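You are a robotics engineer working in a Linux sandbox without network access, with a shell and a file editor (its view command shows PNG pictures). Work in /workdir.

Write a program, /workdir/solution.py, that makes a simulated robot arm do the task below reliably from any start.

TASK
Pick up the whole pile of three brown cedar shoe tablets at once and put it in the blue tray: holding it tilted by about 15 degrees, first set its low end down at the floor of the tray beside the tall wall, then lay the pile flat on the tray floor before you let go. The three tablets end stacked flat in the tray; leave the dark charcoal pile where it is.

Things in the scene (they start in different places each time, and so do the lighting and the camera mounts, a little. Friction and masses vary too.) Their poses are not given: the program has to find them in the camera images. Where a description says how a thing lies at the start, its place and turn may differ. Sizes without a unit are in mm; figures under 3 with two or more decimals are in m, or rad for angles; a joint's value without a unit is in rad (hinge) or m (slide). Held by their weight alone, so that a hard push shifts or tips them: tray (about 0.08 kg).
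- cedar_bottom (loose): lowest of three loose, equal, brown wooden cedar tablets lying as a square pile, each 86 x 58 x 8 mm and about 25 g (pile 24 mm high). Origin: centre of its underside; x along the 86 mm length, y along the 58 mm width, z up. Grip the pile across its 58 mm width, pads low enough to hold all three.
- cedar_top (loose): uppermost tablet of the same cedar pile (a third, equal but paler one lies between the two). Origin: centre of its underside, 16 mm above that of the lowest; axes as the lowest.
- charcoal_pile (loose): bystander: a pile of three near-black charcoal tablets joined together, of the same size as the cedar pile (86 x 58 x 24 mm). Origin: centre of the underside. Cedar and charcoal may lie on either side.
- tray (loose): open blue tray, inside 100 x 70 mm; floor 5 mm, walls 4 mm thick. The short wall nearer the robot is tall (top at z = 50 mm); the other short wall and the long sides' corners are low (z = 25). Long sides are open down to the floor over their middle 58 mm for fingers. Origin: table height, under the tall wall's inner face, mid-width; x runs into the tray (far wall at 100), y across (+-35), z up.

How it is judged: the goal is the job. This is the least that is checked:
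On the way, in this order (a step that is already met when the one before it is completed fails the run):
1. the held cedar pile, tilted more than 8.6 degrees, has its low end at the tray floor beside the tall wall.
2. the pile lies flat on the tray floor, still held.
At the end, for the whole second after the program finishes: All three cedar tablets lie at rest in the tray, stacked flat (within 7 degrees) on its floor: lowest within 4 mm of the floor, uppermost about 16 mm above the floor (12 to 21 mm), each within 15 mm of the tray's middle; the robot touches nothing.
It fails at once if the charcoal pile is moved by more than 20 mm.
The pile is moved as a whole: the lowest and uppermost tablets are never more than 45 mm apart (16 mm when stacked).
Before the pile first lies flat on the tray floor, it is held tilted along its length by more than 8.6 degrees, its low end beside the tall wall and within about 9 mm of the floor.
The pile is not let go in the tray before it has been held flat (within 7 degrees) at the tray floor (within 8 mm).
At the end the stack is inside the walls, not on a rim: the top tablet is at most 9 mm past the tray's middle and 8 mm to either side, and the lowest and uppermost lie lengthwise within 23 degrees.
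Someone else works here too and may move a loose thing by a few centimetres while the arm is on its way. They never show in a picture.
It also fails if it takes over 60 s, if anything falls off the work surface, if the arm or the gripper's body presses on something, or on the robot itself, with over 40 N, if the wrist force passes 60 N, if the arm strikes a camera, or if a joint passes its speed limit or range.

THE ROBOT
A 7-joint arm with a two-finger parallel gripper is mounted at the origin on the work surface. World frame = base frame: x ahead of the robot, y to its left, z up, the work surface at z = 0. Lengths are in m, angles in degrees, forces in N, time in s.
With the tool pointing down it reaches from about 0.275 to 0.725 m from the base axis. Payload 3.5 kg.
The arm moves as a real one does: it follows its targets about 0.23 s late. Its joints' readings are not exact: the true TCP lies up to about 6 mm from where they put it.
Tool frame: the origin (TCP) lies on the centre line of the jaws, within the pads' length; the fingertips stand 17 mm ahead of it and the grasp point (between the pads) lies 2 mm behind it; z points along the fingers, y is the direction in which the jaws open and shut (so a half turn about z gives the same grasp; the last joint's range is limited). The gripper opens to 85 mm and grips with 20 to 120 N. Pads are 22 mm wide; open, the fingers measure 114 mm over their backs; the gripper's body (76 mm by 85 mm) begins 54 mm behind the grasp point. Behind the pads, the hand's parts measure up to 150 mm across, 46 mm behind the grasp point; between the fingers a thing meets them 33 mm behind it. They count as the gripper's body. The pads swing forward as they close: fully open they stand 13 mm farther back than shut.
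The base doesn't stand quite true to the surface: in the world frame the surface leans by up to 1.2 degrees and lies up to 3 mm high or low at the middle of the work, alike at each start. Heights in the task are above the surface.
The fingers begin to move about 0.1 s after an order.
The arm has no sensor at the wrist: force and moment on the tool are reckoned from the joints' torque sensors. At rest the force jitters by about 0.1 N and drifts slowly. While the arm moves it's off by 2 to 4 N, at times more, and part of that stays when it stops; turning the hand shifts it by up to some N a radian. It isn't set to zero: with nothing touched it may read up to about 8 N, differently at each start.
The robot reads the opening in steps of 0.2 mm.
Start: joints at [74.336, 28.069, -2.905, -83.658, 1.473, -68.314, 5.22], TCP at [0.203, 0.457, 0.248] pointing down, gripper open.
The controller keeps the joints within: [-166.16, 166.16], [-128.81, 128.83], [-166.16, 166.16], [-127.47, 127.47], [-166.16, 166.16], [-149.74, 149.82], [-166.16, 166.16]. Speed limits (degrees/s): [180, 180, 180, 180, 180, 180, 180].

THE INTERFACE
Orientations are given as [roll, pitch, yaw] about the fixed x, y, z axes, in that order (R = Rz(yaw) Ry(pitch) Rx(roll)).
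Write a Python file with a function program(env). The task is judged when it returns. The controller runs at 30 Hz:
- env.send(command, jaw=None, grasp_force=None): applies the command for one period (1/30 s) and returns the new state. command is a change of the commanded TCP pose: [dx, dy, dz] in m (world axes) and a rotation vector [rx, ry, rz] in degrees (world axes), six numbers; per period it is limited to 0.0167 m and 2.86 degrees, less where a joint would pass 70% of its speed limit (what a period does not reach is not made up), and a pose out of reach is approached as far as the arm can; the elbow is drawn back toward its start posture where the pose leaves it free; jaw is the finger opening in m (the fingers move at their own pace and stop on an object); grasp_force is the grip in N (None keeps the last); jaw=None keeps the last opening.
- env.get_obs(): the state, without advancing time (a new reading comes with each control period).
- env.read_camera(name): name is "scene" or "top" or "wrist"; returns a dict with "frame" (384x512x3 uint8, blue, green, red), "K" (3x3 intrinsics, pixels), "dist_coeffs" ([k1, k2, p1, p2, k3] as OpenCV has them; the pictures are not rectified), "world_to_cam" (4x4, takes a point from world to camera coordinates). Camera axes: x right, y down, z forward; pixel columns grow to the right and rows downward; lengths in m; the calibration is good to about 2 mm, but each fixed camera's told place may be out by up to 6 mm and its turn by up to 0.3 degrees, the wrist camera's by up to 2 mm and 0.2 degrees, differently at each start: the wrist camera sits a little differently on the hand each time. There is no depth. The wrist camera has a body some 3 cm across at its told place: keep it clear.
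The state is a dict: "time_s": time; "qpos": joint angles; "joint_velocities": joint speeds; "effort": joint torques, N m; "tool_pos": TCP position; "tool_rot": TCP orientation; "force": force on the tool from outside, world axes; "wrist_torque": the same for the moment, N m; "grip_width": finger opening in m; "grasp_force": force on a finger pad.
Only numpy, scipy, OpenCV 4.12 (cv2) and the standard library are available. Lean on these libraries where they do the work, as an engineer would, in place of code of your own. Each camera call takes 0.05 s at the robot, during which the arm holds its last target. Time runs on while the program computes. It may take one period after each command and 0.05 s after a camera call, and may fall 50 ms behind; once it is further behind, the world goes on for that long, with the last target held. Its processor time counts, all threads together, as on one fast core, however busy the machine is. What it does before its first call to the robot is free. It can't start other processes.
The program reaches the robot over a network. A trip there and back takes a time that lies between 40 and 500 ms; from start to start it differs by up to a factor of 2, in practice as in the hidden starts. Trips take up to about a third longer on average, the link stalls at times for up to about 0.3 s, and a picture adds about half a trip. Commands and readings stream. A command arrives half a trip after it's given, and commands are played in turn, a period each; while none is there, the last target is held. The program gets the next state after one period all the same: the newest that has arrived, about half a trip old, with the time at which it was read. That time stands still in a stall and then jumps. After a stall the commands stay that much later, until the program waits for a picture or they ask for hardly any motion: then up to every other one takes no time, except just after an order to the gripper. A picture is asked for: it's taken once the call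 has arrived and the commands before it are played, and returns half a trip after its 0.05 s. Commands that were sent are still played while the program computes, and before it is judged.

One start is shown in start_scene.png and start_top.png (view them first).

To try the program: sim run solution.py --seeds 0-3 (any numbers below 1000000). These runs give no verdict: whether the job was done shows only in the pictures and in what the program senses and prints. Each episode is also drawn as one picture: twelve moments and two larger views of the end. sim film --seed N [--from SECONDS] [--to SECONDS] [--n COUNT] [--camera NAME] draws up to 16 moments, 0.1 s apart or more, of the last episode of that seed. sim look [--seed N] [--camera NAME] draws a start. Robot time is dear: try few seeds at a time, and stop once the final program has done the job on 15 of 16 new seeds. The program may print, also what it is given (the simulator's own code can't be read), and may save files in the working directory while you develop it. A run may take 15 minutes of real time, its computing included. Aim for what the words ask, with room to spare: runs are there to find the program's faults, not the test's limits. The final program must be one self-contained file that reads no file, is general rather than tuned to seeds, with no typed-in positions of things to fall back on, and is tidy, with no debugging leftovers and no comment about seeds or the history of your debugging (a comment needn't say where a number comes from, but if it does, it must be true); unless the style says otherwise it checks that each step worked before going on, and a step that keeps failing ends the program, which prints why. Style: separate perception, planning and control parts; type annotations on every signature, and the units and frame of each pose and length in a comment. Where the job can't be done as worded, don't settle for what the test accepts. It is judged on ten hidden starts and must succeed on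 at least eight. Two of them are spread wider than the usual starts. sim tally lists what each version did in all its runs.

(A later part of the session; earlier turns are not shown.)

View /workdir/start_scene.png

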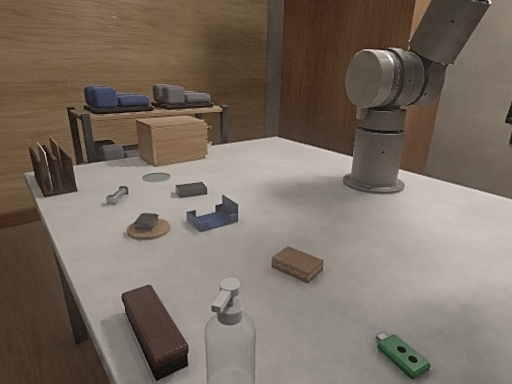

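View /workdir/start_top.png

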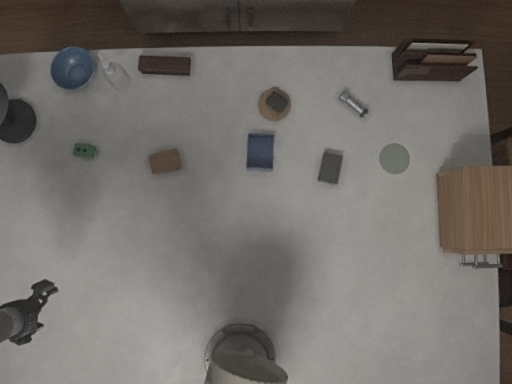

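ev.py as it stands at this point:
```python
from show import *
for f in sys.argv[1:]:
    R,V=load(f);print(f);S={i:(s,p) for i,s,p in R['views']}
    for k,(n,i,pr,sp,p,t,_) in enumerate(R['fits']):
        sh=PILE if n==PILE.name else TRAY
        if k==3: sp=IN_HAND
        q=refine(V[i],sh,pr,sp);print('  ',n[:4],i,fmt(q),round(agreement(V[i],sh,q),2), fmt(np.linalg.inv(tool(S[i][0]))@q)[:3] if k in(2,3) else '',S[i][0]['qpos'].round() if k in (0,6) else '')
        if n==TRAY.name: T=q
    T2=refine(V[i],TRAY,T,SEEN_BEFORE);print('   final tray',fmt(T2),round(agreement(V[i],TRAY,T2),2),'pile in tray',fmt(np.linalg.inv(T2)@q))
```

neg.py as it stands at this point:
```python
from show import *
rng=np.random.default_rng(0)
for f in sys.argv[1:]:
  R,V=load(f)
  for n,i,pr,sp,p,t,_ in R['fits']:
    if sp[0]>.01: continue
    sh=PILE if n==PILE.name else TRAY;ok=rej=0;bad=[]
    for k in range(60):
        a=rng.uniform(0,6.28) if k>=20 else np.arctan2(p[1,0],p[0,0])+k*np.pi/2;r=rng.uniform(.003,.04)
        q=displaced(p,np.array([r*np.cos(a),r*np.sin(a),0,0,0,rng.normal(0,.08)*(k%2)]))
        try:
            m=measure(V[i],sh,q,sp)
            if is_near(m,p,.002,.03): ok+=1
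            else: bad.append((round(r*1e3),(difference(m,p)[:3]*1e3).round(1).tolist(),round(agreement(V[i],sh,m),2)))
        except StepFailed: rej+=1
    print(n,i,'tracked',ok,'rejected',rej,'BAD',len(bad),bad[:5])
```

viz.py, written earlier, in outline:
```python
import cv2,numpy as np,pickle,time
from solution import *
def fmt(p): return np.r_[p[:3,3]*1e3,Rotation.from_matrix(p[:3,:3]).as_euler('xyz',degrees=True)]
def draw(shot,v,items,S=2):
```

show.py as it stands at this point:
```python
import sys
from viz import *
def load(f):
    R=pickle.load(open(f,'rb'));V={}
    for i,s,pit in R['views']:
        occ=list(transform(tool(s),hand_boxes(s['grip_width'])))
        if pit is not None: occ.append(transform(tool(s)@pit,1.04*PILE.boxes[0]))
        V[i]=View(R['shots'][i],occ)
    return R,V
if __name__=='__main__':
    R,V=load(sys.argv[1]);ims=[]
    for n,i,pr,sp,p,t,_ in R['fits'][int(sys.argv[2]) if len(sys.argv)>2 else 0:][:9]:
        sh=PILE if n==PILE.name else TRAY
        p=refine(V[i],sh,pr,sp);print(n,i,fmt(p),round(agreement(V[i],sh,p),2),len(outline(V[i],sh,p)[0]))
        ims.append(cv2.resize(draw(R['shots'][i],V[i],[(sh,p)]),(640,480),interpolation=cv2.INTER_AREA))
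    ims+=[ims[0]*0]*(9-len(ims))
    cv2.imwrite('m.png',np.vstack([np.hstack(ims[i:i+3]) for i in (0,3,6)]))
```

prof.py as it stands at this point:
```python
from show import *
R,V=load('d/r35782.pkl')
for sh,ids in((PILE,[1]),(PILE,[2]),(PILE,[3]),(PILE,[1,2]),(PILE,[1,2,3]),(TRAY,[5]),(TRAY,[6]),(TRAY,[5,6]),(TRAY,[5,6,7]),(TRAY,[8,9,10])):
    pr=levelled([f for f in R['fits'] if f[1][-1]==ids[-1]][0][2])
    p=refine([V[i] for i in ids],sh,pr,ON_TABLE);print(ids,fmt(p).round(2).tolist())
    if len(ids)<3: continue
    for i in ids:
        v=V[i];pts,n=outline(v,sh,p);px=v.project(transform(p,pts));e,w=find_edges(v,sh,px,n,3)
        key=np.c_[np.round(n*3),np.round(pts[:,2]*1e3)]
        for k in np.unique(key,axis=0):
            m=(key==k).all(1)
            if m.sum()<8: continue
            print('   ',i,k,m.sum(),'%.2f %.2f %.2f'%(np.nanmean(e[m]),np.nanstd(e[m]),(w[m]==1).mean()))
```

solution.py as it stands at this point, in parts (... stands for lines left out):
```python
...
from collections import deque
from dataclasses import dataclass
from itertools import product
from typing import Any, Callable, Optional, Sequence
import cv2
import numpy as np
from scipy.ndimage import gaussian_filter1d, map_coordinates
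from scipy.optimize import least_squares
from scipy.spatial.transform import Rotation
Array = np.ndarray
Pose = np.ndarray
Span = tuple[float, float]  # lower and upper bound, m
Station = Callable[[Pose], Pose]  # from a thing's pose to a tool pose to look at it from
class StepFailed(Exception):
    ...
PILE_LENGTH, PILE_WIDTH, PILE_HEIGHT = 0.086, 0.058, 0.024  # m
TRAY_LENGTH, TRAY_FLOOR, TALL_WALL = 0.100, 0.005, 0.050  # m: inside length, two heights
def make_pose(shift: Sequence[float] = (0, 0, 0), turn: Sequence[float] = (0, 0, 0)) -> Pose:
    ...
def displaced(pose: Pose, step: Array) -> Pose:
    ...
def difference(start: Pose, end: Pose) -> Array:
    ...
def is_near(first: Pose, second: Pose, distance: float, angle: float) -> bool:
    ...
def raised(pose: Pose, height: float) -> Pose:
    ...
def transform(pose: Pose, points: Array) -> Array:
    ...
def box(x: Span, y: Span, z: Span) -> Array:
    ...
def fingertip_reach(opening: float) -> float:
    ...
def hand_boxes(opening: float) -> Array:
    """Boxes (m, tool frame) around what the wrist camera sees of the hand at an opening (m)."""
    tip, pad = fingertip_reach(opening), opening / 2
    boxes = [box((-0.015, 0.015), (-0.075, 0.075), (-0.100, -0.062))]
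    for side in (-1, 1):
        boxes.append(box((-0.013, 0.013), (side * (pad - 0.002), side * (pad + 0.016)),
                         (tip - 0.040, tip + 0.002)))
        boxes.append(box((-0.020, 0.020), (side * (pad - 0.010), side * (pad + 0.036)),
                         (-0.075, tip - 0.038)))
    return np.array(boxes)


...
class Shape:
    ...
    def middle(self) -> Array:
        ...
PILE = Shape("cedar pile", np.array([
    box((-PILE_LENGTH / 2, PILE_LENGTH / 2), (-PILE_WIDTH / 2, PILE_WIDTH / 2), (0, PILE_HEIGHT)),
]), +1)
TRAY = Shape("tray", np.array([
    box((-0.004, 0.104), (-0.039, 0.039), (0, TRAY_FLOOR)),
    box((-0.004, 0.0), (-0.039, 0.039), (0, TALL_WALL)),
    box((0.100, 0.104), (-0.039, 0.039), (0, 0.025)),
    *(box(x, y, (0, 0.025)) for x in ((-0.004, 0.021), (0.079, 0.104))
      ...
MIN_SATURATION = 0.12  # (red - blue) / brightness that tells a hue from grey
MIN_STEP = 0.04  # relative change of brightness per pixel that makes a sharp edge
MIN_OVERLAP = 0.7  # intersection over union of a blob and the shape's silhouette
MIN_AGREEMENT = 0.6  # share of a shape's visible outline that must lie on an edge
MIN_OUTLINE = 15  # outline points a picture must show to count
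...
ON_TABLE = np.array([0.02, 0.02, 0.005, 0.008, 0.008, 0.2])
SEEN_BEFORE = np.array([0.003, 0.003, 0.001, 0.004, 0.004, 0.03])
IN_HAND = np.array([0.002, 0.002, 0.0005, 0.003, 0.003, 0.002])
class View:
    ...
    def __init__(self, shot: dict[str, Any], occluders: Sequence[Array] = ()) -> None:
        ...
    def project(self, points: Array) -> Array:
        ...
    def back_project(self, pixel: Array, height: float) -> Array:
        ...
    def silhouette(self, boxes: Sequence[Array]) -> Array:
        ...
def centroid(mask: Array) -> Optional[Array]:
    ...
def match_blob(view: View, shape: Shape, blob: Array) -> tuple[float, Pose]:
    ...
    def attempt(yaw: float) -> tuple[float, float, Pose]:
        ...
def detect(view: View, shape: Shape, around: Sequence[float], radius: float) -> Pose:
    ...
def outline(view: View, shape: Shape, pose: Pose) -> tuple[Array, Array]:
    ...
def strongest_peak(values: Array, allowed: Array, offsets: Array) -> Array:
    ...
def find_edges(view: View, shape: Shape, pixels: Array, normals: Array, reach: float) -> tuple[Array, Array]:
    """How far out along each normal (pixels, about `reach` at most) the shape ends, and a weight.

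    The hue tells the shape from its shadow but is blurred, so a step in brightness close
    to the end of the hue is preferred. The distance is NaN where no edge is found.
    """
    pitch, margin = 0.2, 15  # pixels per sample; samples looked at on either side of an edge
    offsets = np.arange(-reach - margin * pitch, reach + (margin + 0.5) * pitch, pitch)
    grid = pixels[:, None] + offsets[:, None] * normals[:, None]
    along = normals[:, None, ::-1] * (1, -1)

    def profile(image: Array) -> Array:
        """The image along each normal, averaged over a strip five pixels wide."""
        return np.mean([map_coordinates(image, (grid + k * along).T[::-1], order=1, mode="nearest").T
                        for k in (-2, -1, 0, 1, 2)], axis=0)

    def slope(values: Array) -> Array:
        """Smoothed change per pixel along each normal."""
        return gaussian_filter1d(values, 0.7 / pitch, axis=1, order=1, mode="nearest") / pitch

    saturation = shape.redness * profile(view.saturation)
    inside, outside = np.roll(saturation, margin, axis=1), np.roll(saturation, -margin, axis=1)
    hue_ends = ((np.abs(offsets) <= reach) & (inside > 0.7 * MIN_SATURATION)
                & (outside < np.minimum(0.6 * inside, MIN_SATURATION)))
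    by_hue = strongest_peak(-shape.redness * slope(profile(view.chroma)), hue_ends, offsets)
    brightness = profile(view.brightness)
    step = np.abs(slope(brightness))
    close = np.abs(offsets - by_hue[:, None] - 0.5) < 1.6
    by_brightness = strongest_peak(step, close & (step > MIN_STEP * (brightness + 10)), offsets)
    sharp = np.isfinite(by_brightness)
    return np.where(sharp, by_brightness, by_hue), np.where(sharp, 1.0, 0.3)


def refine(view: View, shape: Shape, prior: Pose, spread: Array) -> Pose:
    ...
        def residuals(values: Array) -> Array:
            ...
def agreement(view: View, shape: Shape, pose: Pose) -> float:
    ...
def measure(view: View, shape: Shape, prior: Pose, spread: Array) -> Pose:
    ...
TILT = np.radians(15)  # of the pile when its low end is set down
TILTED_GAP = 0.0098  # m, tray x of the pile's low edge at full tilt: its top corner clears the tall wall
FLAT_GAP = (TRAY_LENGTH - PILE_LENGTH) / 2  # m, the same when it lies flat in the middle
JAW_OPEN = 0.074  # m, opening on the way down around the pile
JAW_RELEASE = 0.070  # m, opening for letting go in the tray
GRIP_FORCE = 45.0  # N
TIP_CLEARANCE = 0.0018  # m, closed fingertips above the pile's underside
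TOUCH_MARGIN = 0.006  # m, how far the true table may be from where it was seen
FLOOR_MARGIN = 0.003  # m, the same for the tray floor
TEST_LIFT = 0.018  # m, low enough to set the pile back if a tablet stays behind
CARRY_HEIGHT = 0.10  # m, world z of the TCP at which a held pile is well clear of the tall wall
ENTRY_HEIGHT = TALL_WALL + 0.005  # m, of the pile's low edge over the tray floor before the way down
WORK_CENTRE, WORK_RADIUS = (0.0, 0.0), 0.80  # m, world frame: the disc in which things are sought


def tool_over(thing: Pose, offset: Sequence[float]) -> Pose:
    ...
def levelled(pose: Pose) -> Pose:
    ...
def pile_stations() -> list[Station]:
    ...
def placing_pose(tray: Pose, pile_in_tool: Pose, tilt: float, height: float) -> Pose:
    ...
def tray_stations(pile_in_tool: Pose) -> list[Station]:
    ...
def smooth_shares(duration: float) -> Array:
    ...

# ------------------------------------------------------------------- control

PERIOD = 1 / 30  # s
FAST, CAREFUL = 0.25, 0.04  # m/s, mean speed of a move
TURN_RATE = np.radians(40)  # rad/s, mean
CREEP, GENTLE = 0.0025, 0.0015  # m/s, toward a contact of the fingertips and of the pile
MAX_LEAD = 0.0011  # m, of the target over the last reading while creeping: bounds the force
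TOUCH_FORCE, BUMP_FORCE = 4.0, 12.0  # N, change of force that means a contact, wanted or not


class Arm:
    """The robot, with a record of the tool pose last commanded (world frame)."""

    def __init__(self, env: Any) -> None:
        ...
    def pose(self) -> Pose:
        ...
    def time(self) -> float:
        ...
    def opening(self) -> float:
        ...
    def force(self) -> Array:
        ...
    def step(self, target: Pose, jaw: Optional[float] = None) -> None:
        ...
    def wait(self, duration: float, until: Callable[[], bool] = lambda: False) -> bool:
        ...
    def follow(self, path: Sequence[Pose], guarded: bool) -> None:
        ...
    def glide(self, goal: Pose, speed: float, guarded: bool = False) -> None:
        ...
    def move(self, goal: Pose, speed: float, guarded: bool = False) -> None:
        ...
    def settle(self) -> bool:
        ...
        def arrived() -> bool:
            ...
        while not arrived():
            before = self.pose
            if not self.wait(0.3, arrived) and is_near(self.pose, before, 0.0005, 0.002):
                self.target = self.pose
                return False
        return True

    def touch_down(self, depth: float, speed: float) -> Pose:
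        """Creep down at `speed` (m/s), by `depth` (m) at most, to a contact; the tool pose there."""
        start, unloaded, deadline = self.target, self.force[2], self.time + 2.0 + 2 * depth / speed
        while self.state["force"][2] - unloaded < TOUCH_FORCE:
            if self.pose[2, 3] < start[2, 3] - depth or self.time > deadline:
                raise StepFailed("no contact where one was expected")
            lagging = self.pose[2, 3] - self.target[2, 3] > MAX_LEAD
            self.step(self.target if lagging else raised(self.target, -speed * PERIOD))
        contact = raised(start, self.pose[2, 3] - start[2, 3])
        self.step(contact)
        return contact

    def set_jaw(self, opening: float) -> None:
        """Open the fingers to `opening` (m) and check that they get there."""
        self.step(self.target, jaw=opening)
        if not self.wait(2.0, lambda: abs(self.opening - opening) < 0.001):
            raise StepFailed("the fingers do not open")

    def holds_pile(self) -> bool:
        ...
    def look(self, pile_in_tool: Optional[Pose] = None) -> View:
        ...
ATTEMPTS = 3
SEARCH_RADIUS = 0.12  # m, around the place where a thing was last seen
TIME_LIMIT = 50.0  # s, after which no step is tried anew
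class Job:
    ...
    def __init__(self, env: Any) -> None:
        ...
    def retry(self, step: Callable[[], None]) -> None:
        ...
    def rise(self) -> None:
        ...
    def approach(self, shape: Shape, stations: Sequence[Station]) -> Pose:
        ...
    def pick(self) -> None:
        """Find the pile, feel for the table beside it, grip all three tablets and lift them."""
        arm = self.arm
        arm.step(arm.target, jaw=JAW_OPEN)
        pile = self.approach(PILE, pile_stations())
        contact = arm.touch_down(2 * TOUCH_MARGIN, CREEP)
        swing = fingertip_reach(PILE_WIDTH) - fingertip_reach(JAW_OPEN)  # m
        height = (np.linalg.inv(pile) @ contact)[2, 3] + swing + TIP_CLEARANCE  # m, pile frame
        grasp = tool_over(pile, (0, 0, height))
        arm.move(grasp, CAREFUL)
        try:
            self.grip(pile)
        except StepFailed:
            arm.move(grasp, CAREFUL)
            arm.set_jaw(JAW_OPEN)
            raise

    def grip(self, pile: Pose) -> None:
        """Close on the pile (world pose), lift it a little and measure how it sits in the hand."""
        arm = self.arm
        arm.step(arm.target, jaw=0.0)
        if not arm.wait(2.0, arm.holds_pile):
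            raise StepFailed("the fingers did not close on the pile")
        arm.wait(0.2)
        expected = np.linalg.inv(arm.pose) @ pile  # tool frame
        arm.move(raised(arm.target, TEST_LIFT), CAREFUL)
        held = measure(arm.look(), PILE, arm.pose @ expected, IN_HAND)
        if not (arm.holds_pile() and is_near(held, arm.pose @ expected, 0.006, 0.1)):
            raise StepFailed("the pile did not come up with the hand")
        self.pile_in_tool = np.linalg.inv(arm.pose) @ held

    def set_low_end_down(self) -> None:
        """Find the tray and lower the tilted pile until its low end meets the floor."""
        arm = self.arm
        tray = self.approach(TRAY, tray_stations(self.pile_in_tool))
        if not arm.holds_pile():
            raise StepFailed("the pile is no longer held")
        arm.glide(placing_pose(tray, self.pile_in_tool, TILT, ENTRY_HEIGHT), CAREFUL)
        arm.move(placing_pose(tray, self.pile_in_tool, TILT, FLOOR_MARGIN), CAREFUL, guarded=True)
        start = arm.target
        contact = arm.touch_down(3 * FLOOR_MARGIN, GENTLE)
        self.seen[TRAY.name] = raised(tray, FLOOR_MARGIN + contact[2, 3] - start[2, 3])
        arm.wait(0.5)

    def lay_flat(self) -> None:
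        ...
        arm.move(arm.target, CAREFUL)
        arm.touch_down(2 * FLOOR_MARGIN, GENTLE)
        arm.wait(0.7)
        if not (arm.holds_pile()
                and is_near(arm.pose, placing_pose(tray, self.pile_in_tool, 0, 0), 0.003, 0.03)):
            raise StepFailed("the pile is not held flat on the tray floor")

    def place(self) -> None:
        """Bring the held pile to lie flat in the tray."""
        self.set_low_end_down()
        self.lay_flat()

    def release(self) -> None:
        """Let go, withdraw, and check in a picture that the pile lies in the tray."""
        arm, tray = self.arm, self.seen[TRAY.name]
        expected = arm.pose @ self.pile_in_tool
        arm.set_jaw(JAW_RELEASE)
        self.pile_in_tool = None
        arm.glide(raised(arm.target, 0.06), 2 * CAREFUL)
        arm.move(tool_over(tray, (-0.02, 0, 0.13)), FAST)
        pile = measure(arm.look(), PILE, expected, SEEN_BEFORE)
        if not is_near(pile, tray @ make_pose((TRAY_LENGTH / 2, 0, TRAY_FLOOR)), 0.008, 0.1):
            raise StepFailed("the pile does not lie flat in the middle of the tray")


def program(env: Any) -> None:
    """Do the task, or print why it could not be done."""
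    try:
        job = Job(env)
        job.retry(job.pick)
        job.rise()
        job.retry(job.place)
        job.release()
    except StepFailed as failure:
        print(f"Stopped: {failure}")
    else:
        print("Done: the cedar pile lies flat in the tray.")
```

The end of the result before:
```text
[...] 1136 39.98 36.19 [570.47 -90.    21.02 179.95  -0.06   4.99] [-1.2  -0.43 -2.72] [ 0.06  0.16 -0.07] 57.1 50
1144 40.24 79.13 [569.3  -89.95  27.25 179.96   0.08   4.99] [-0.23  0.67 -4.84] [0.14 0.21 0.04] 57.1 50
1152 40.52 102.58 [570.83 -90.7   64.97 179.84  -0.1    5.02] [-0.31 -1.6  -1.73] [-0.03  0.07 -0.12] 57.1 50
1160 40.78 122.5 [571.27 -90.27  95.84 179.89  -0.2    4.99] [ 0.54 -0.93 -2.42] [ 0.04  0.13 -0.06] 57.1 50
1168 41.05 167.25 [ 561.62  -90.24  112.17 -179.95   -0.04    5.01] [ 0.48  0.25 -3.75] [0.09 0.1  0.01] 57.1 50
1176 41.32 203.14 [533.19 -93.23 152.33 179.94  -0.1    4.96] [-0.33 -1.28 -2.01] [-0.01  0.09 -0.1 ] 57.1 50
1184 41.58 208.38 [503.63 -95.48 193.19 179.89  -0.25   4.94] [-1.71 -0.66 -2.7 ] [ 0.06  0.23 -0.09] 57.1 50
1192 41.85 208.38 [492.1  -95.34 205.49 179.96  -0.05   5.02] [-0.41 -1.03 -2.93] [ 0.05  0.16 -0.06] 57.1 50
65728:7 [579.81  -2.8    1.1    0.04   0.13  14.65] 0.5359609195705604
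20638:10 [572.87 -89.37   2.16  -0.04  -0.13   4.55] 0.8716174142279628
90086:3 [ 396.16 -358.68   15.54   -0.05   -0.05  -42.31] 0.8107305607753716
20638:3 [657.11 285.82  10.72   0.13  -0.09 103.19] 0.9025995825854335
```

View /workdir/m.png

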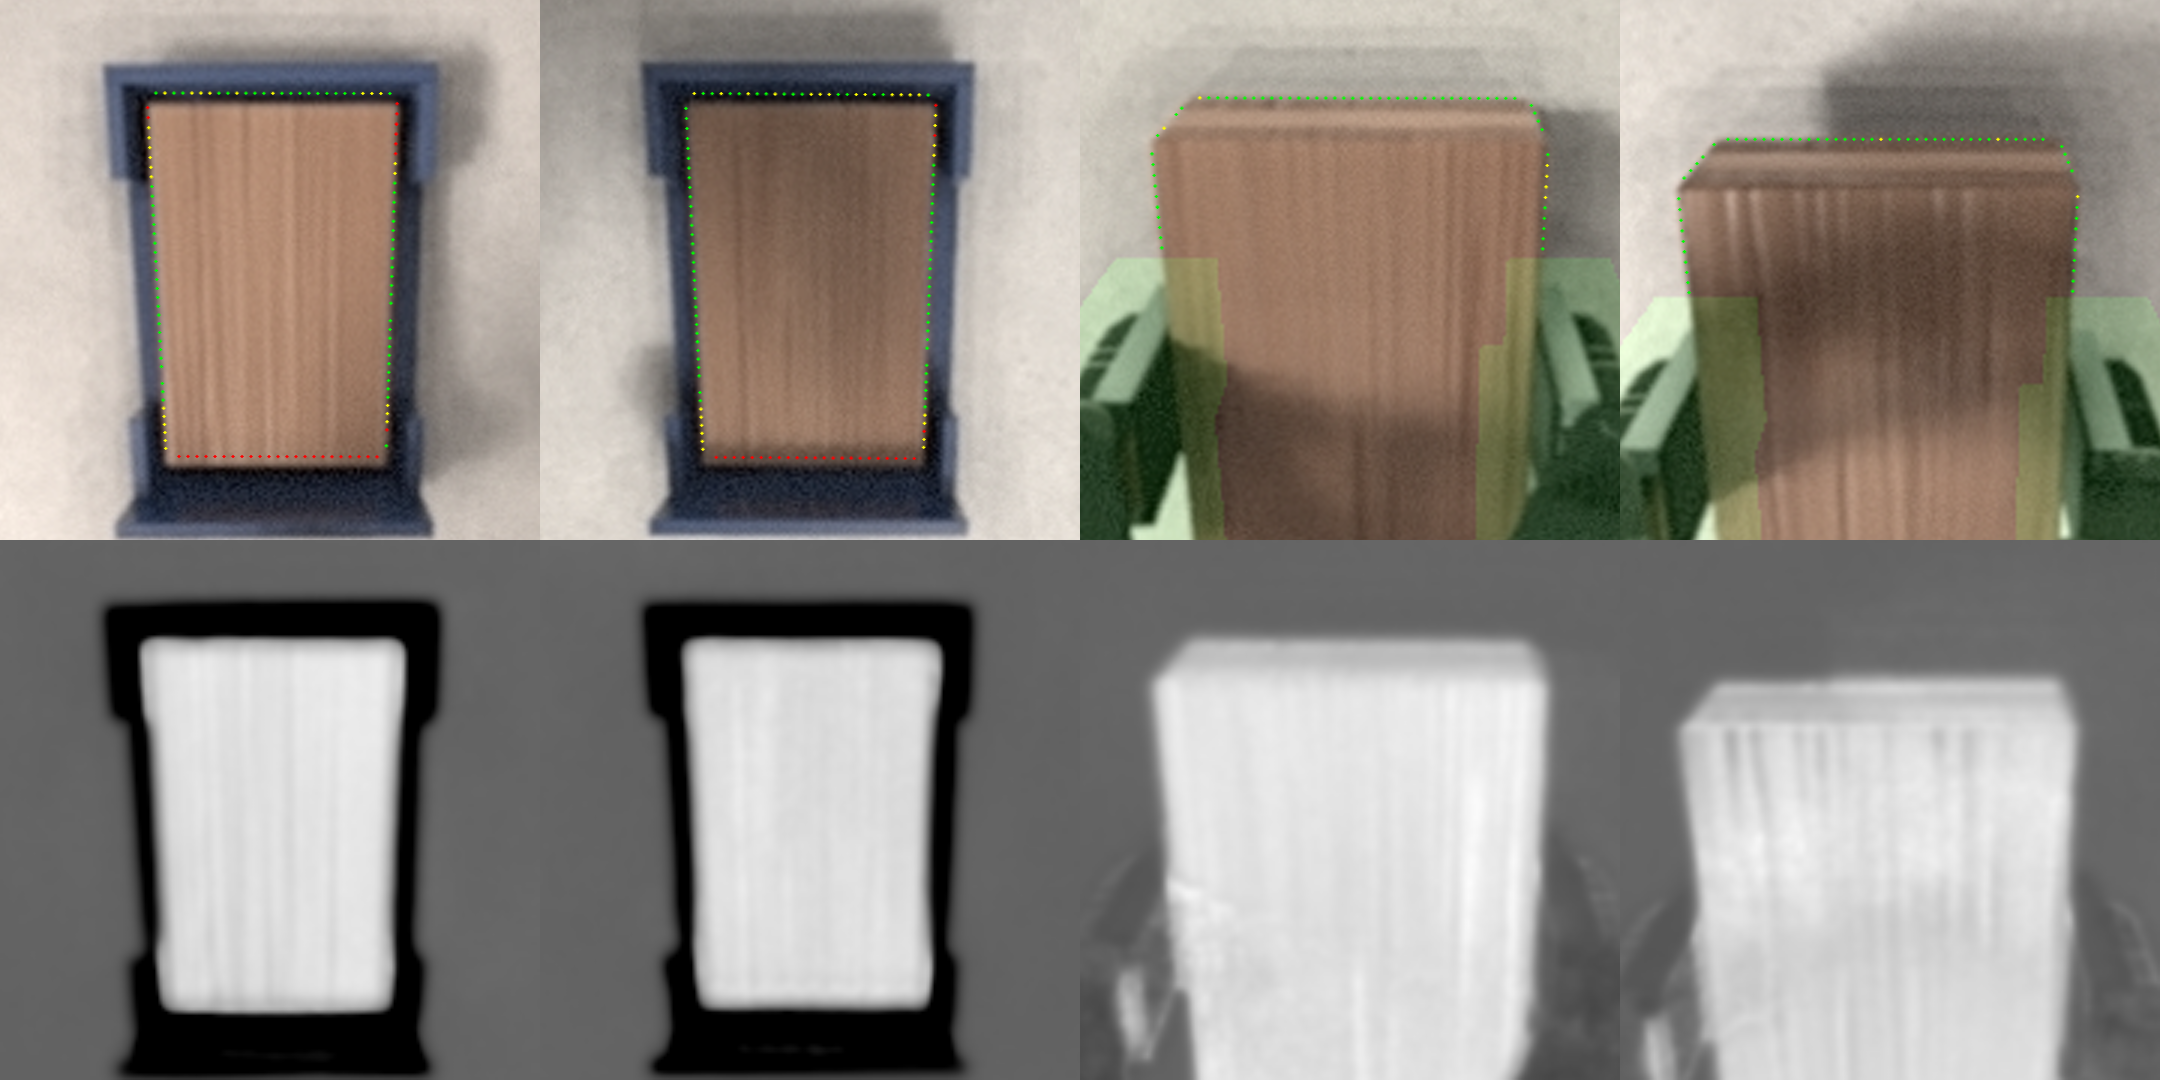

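```bash
cd /workdir; python3 - <<'E'
s=open('solution.py').read()
def rep(a,b):
    global s
    assert s.count(a)==1,(s.count(a),a); s=s.replace(a,b)
a=s.index("    saturation = shape.redness * profile(view.saturation)");b=s.index("    brightness = profile(")
s=s[:a]+'''    chroma = shape.redness * profile(view.chroma)
    hue_inside = np.roll(shape.redness * profile(view.saturation), margin, axis=1) > 0.7 * MIN_SATURATION
    hue_fades = np.roll(chroma, -margin, axis=1) < 0.4 * np.roll(chroma, margin, axis=1)
    by_hue = strongest_peak(-slope(chroma), hue_inside & hue_fades & (np.abs(offsets) <= reach), offsets)
'''+s[b:]
rep("box((-0.015, 0.015), (-0.075","box((-0.019, 0.019), (-0.075")
a=s.index("    def touch_down");b=s.index("    def set_jaw")
s=s[:a]+'''    def touch_down(self, depth: float, speed: float, unloaded: float) -> Pose:
        """Creep down at `speed` (m/s), by `depth` (m) at most, to a contact; the tool pose there.

        `unloaded` is the vertical force (N) that is read while nothing is touched.
        """
        start, start_height = self.target, self.pose[2, 3]
        ordered = 0.0  # m
        while self.state["force"][2] - unloaded < TOUCH_FORCE:
            if ordered > depth:
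                raise StepFailed("no contact where one was expected")
            lead = ordered - (start_height - self.pose[2, 3])  # m
            ordered += PERIOD * (speed if lead < MAX_LEAD else speed / 4)
            self.step(raised(start, -ordered))
        self.step(raised(start, max(self.pose[2, 3] - start[2, 3], -ordered)))
        return raised(start, self.pose[2, 3] - start[2, 3])

'''+s[b:]
rep("MAX_LEAD = 0.0011  # m, of the target over the last reading while creeping: bounds the force","MAX_LEAD = 0.0012  # m, of the target over the last reading, beyond which creeping slows down")
rep("touch_down(2 * TOUCH_MARGIN, CREEP)","touch_down(2 * TOUCH_MARGIN, CREEP, arm.force[2])")
a=s.index("    def set_low_end_down");b=s.index("    def release")
s=s[:a]+'''    def place(self) -> None:
        """Find the tray, set the tilted pile's low end on its floor, then lay the pile flat."""
        arm = self.arm
        tray = self.approach(TRAY, tray_stations(self.pile_in_tool))
        if not arm.holds_pile():
            raise StepFailed("the pile is no longer held")
        arm.glide(placing_pose(tray, self.pile_in_tool, TILT, ENTRY_HEIGHT), CAREFUL)
        above_floor = placing_pose(tray, self.pile_in_tool, TILT, FLOOR_MARGIN)
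        arm.move(above_floor, CAREFUL, guarded=True)
        unloaded = arm.force[2]  # N
        contact = arm.touch_down(3 * FLOOR_MARGIN, GENTLE, unloaded)
        arm.wait(0.5)
        self.seen[TRAY.name] = raised(tray, FLOOR_MARGIN + contact[2, 3] - above_floor[2, 3])
        self.lay_flat(unloaded)

    def lay_flat(self, unloaded: float) -> None:
        """Turn the pile about its low edge and seat it; `unloaded` (N) as for `Arm.touch_down`."""
        arm, tray = self.arm, self.seen[TRAY.name]
        arm.follow([placing_pose(tray, self.pile_in_tool, (1 - share) * TILT, share * TURN_RELIEF)
                    for share in smooth_shares(2.0)], guarded=True)
        arm.wait(0.8)
        arm.touch_down(2 * FLOOR_MARGIN, GENTLE, unloaded)
        arm.wait(0.7)
        if not (arm.holds_pile()
                and is_near(arm.pose, placing_pose(tray, self.pile_in_tool, 0, 0), 0.003, 0.03)):
            raise StepFailed("the pile is not held flat on the tray floor")

'''+s[b:]
rep("TEST_LIFT =","TURN_RELIEF = 0.001  # m, by which the low edge is eased off the floor so that laying flat cannot jam\nTEST_LIFT =")
rep('''        if not (arm.holds_pile() and is_near(held, arm.pose @ expected, 0.006, 0.1)):
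            raise StepFailed("the pile did not come up with the hand")
        self.pile_in_tool = np.linalg.inv(arm.pose) @ held
''','''        held_in_tool = np.linalg.inv(arm.pose) @ held
        slip = np.linalg.norm(difference(expected, held_in_tool)[[0, 2]])  # m, along the pads
        if not arm.holds_pile() or slip > 0.0025:
            raise StepFailed("the whole pile did not come up with the hand")
        self.pile_in_tool = held_in_tool
''')
open('solution.py','w').write(s)
E
python3 ev.py d/r*.pkl old/r*.pkl > ev.txt; grep -E "final" ev.txt; grep -vE "final|pkl" ev.txt | sed 's/.*\] \(0\.[0-9]*\|1\.0\) .*/\1/' | sort | uniq -c; python3 neg.py d/r65728.pkl d/r20638.pkl | cut -c1-200
cat > drift.py <<'E'
from viz import *
import sys
for f in sys.argv[1:]:
    R=pickle.load(open(f,'rb'));o=[]
    for t,c,k in R['touch']:
        j=k-2
        while j>0 and abs(R['log'][j][0][2])<1e-4 and not np.any(np.abs(R['log'][j][0][3:])>1e-6) and (k-j<400) and (R['log'][j][0][2]!=0): j-=1
        fz=np.array([s['force'][2] for c,s in R['log'][j-4:k+25]]);z=np.array([s['tool_pos'][2] for c,s in R['log'][j-4:k+25]]);b=fz[:5].mean()
        free=(z>c[2,3]+.0005)&(np.arange(len(z))<k-j+4)
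        o.append('n=%d drift %.1f peak %.1f'%(k-j,(fz[free]-b).max() if free.any() else np.nan,fz.max()-b))
    print(f,o)
E
python3 drift.py d/r*.pkl old/r*.pkl
```

```text
   final tray [ 453.03 -107.24   -0.53   -0.04    0.08    2.95] 0.99 pile in tray [51.85 -1.49  5.29  0.07  0.11  0.76]
   final tray [428.19  64.08  -1.18   0.05  -0.04  11.92] 0.98 pile in tray [53.56  0.13  5.59 -0.01  0.07  0.02]
   final tray [519.28 -93.17  -3.46  -0.02  -0.15   4.74] 0.99 pile in tray [53.74 -0.65  5.47 -0.03  0.02 -0.19]
   final tray [527.39 -16.67  -2.7    0.06   0.13  14.92] 0.99 pile in tray [54.21 -0.08  3.93 -0.02 -0.   -0.27]
   final tray [650.29 123.51  -7.4    0.15  -0.16  10.61] 0.99 pile in tray [53.37  0.66  5.14 -0.1   0.1   0.19]
   final tray [542.51  28.88  -3.53  -0.09   0.02 -14.5 ] 0.99 pile in tray [53.43  0.92  4.89  0.01  0.05 -0.19]
   final tray [515.74 -40.94  -1.97  -0.13  -0.4   -4.69] 0.98 pile in tray [55.61 -0.01  5.94  0.    0.27 -0.24]
   final tray [530.23 -37.07  -4.64   0.03  -0.19 -14.69] 0.87 pile in tray [55.97  1.38  6.3  -0.02  0.01 -1.37]
   final tray [563.18 -28.41  -4.78  -0.06  -0.13  -7.83] 0.99 pile in tray [55.74  0.23  4.82 -0.04  0.05  0.19]
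   final tray [493.16 -36.17  -1.86   0.05   0.06   2.53] 0.99 pile in tray [53.87  0.1   5.71 -0.05  0.    0.33]
      1 0.54
      1 0.87
      1 0.89
      4 0.94
      3 0.95
      1 0.97
     16 0.98
     56 0.99
cedar pile 2 tracked 10 rejected 50 BAD 0 []
cedar pile 3 tracked 10 rejected 50 BAD 0 []
cedar pile 4 tracked 2 rejected 57 BAD 1 [(9, [-0.1, 1.9, 0.2], 0.73)]
tray 6 tracked 10 rejected 50 BAD 0 []
tray 7 tracked 2 rejected 56 BAD 2 [(17, [-0.8, 2.7, 0.4], 0.98), (9, [0.3, -2.2, 0.2], 0.96)]
cedar pile 8 tracked 0 rejected 60 BAD 0 []
cedar pile 2 tracked 7 rejected 53 BAD 0 []
cedar pile 3 tracked 9 rejected 51 BAD 0 []
cedar pile 4 tracked 5 rejected 54 BAD 1 [(3, [-2.3, -2.0, 0.0], 0.63)]
tray 6 tracked 8 rejected 52 BAD 0 []
tray 7 tracked 4 rejected 56 BAD 0 []
tray 9 tracked 17 rejected 43 BAD 0 []
tray 10 tracked 11 rejected 49 BAD 0 []
cedar pile 11 tracked 14 rejected 46 BAD 0 []
d/r00073.pkl ['n=2 drift nan peak 9.4', 'n=113 drift 0.9 peak 7.4', 'n=11 drift 0.1 peak 4.8']
d/r09567.pkl ['n=2 drift nan peak 6.2', 'n=105 drift 0.4 peak 6.9', 'n=9 drift nan peak 9.9']
d/r20638.pkl ['n=3 drift nan peak 6.6', 'n=92 drift 0.2 peak 7.2', 'n=94 drift 0.6 peak 7.4', 'n=3 drift nan peak 5.9']
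d/r65728.pkl ['n=18 drift 0.1 peak 11.6', 'n=122 drift 0.3 peak 7.2', 'n=36 drift 0.3 peak 7.8']
d/r90086.pkl ['n=3 drift nan peak 10.9', 'n=79 drift 1.1 peak 7.3', 'n=35 drift 0.5 peak 11.0']
old/r35782.pkl ['n=2 drift nan peak 8.5', 'n=2 drift nan peak 5.8', 'n=3 drift nan peak 8.6']
old/r42837.pkl ['n=94 drift 0.9 peak 8.2', 'n=28 drift 1.0 peak 6.8', 'n=2 drift nan peak 6.0']
old/r48306.pkl ['n=2 drift nan peak 7.8', 'n=37 drift 0.7 peak 8.0', 'n=3 drift nan peak 12.2']
old/r55789.pkl ['n=3 drift nan peak 8.9', 'n=71 drift 0.3 peak 7.5', 'n=25 drift 0.2 peak 11.9']
old/r89931.pkl ['n=2 drift nan peak 10.3', 'n=58 drift 0.2 peak 9.5', 'n=21 drift 0.6 peak 9.1']
```

```bash
cd /workdir; cat > prof.py <<'E'
from show import *
np.set_printoptions(precision=1,suppress=True,linewidth=220)
R,V=load('d/r65728.pkl');n,i,pr,sp,p,t,_=R['fits'][7];sh=PILE;print(fmt(pr),fmt(p))
for p in(pr,p):
  v=V[i];pts,n=outline(v,sh,p);px=v.project(transform(p,pts));e,w=find_edges(v,sh,px,n,8)
  key=np.c_[np.round(n*3),np.round(pts[:,2]*1e3)]
  for k in np.unique(key,axis=0):
    m=(key==k).all(1)
    g=px[m][:,None]+np.arange(-8,8.1,1)[:,None]*n[m][:,None]
    print(k,m.sum(),np.nanmedian(e[m]),np.isfinite(e[m]).mean(),w[m].mean(),'\n  L',map_coordinates(v.brightness,g.T[::-1],order=1).mean(1),'\n  C',map_coordinates(v.chroma,g.T[::-1],order=1).mean(1))
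E
python3 prof.py
```

```text
[576.1  -3.9   0.3   0.    0.1  14.7] [579.8  -2.8   1.1   0.    0.1  14.7]
[-3.  0. 24.] 37 0.3999999999999595 1.0 0.8486486486486488 
  L [101.8 105.1 106.2 103.5 102.  104.7 108.7 105.8  89.5  65.9  48.3  44.4  46.7  49.   54.3  68.6  89. ] 
  C [ 34.5  34.3  34.1  34.1  33.5  31.2  26.6  19.8  11.5   2.5  -6.4 -13.9 -18.6 -20.1 -19.3 -17.8 -16. ]
[ 0. -3. 24.] 26 6.199999999999939 1.0 0.7846153846153847 
  L [101.2 101.2 101.3 101.5 101.4 101.4 102.2 103.4 103.7  99.8  85.5  60.1  34.7  25.1  30.6  36.9  41.3] 
  C [ 36.2  36.2  36.1  36.2  36.2  36.1  35.6  34.2  31.3  26.7  20.5  13.2   4.9  -4.2 -12.9 -19.3 -23.9]
[-0.  3. 24.] 23 1.9999999999999538 1.0 0.8782608695652175 
  L [92.1 92.3 91.  89.9 88.6 83.  68.1 41.8 16.2 10.7 15.3 17.9 19.6 21.3 23.8 25.8 26.5] 
  C [ 30.4  29.7  29.   27.5  25.   21.1  16.3  11.2   5.4  -1.3  -7.4 -11.3 -13.9 -15.5 -16.8 -17.4 -17.6]
[ 3.  0. 24.] 36 -3.907985046680551e-14 1.0 0.8833333333333333 
  L [93.4 93.3 92.7 91.7 92.  92.8 90.2 80.2 61.6 41.7 29.8 28.1 30.8 34.  36.3 39.6 46.3] 
  C [ 33.9  33.7  33.6  33.2  32.1  29.6  25.5  19.7  12.7   5.3  -2.1  -8.3 -12.7 -15.3 -16.2 -16.  -15. ]
[-3.  0. 24.] 38 -3.907985046680551e-14 1.0 0.8342105263157895 
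  L [103.3 106.1 105.8 103.1 103.  106.5 108.5 100.9  80.6  57.   43.3  42.7  46.1  49.1  56.4  73.   92.9] 
  C [ 34.6  34.3  34.3  34.2  33.1  30.1  24.8  17.4   9.    0.1  -8.3 -15.  -18.9 -19.7 -18.7 -17.2 -15.8]
[ 0. -3. 24.] 27 -0.20000000000003837 1.0 0.7925925925925925 
  L [102.4 103.4 102.7  95.7  77.9  52.1  31.4  26.6  32.5  38.3  43.3  51.1  60.4  66.2  68.   67.2  66.1] 
  C [ 34.9  33.1  29.8  24.7  18.3  10.7   2.2  -6.8 -14.9 -20.8 -25.1 -28.7 -31.8 -33.8 -34.1 -32.4 -28.6]
[-0.  3. 24.] 23 6.5999999999999375 1.0 0.8478260869565218 
  L [95.4 94.4 93.7 92.7 92.1 92.3 91.6 90.4 89.5 86.5 76.5 54.9 26.7 12.2 13.3 16.7 18.9] 
  C [ 31.9  31.6  31.3  31.1  30.7  30.1  29.4  28.3  26.3  23.1  18.7  13.7   8.3   1.9  -4.6  -9.5 -12.8]
[ 3.  0. 24.] 37 0.1999999999999602 0.972972972972973 0.8486486486486486 
  L [93.3 93.2 92.3 91.3 91.7 92.3 90.1 80.8 62.6 42.6 29.6 27.2 30.  33.8 36.4 39.6 46.3] 
  C [ 33.4  33.2  33.1  32.8  31.8  29.5  25.6  20.   13.1   5.8  -1.5  -7.8 -12.4 -15.2 -16.4 -16.4 -15.7]
```

```bash
cd /workdir; sed -i 's/    chroma = shape.redness \* profile(view.chroma)/    chroma = np.maximum(shape.redness * profile(view.chroma), 0)  # the opposite hue counts as grey/' solution.py
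python3 ev.py d/r*.pkl old/r*.pkl > ev.txt; grep -E "final" ev.txt; grep -vE "final|pkl" ev.txt | sed 's/.*\] \(0\.[0-9]*\|1\.0\) .*/\1/' | sort | uniq -c; mv d/r*.pkl old; cat solution.py rec.txt > dev.py; sim run dev.py --seeds 116,120,117
```

```text
   final tray [ 453.03 -107.24   -0.53   -0.04    0.08    2.95] 0.99 pile in tray [51.88 -1.52  5.32  0.08  0.11  0.65]
   final tray [428.19  64.08  -1.18   0.05  -0.04  11.92] 0.98 pile in tray [52.11  0.14  4.39 -0.01  0.06  0.05]
   final tray [519.28 -93.17  -3.46  -0.02  -0.15   4.74] 0.99 pile in tray [51.83 -0.65  5.54 -0.01  0.02 -0.16]
   final tray [527.39 -16.67  -2.7    0.06   0.13  14.92] 0.99 pile in tray [51.9  -0.1   4.86 -0.03  0.02 -0.31]
   final tray [650.29 123.51  -7.4    0.15  -0.16  10.61] 0.99 pile in tray [53.33  0.65  5.25 -0.1   0.11  0.21]
   final tray [542.51  28.88  -3.53  -0.09   0.02 -14.5 ] 0.99 pile in tray [53.45  0.93  4.97  0.01  0.05 -0.13]
   final tray [515.74 -40.94  -1.97  -0.13  -0.4   -4.69] 0.98 pile in tray [54.14  0.04  5.   -0.    0.24 -0.21]
   final tray [530.23 -37.07  -4.64   0.03  -0.19 -14.69] 0.87 pile in tray [54.43  1.4   4.47 -0.02  0.02 -1.68]
   final tray [563.18 -28.41  -4.78  -0.06  -0.13  -7.83] 0.99 pile in tray [55.63  0.26  4.69 -0.05  0.05  0.24]
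   final tray [493.16 -36.17  -1.86   0.05   0.06   2.53] 0.99 pile in tray [53.86  0.11  5.72 -0.04  0.01  0.26]
      1 0.89
      4 0.94
      3 0.95
     16 0.98
     59 0.99
seed 116: ran (36.47 s, 0.29 s of it while the program computed)
  peaks (forces smoothed over 0.04 s; joint_speed as a share of its limit): {'wrist_N': 12.46, 'joint_speed': 0.41}
  printed:
    Done: the cedar pile lies flat in the tray.
    d/r65728.pkl
    4.6 cedar pile 0.99 [451.4, -373.7, 2.0, -0.0, 0.0, -32.1]
    6.4 cedar pile 0.99 [449.8, -372.8, -1.1, -0.0, -0.1, -32.1]
    8.5 cedar pile 0.99 [449.4, -372.4, -1.8, -0.1, -0.1, -31.8]
    11.9 touch 0 [449.8, -372.8, 9.7, 180.0, -0.1, -32.1]
    14.1 cedar pile 0.98 [449.7, -370.8, 15.5, -0.1, -0.0, -31.8]
    17.3 tray 0.99 [528.2, -16.9, -1.3, -0.0, 0.1, 15.3]
    19.0 tray 0.99 [527.4, -17.0, -1.5, -0.1, 0.1, 15.0]
    20.6 tray 0.98 [527.2, -17.5, -2.2, -0.1, 0.2, 15.2]
    27.0 touch 0 [573.1, -6.6, 28.9, 179.9, -14.9, 15.3]
    31.5 touch 0 [576.3, -5.7, 18.3, 179.9, 0.1, 15.3]
    34.8 cedar pile 0.99 [577.3, -4.0, 2.1, -0.1, 0.2, 15.2]
seed 120: ran (33.31 s, 0.45 s of it while the program computed)
  peaks (forces smoothed over 0.04 s; joint_speed as a share of its limit): {'wrist_N': 14.62, 'joint_speed': 0.33}
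  printed:
    Done: the cedar pile lies flat in the tray.
    d/r20638.pkl
    3.4 cedar pile 0.99 [659.1, 287.4, -7.8, 0.0, 0.0, 103.1]
    5.3 cedar pile 0.99 [658.8, 287.0, -7.0, 0.1, 0.0, 103.1]
    7.2 cedar pile 0.99 [658.7, 286.6, -6.5, 0.1, -0.0, 103.2]
    10.0 touch 0 [658.8, 287.1, 4.9, -179.9, 0.0, 103.1]
    12.5 cedar pile 0.98 [657.2, 285.5, 10.9, 0.1, -0.0, 103.2]
    16.5 tray 0.99 [521.2, -91.9, -3.5, 0.0, -0.1, 4.7]
    18.1 tray 0.99 [521.0, -92.1, -3.4, 0.0, -0.1, 4.9]
    19.8 tray 0.97 [520.7, -92.8, -3.5, 0.0, -0.1, 5.0]
    24.9 touch 0 [567.7, -90.3, 29.8, -180.0, -15.1, 5.0]
    28.1 touch 0 [571.1, -90.0, 18.9, -180.0, -0.1, 5.0]
    31.6 cedar pile 0.99 [572.2, -88.4, 2.2, 0.1, -0.0, 4.9]
seed 117: ran (35.23 s, 0.21 s of it while the program computed)
  peaks (forces smoothed over 0.04 s; joint_speed as a share of its limit): {'wrist_N': 15.36, 'joint_speed': 0.39}; upsets: ['tray was moved 29 mm at 2.4 s']
  printed:
    Done: the cedar pile lies flat in the tray.
    d/r49542.pkl
    4.0 cedar pile 0.99 [409.0, -145.1, -1.6, 0.0, 0.2, 54.0]
    5.8 cedar pile 0.99 [408.1, -145.2, -2.6, 0.0, 0.2, 54.0]
    7.7 cedar pile 0.99 [407.6, -145.5, -3.4, 0.1, 0.3, 53.6]
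    10.3 touch 0 [408.1, -145.2, 9.6, -180.0, 0.2, 54.0]
    12.7 cedar pile 0.98 [406.9, -144.9, 14.1, 0.1, 0.3, 53.6]
    15.7 tray 0.99 [551.7, -98.3, -3.8, -0.1, -0.0, -5.1]
    17.3 tray 0.99 [551.3, -98.0, -3.6, -0.1, -0.0, -5.1]
    19.0 tray 0.98 [551.5, -98.2, -4.3, -0.1, 0.0, -5.2]
    25.4 touch 0 [597.4, -103.1, 28.6, 179.9, -15.0, -5.2]
    30.3 touch 0 [601.1, -103.5, 17.9, 179.9, 0.0, -5.2]
    33.5 cedar pile 0.99 [601.9, -103.3, 0.6, -0.1, 0.0, -5.2]
seed 116 drawn, picture: /workdir/pics/film_16_116.png
seed 117 drawn, picture: /workdir/pics/film_16_117.png
seed 120 drawn, picture: /workdir/pics/film_16_120.png
3 run
```

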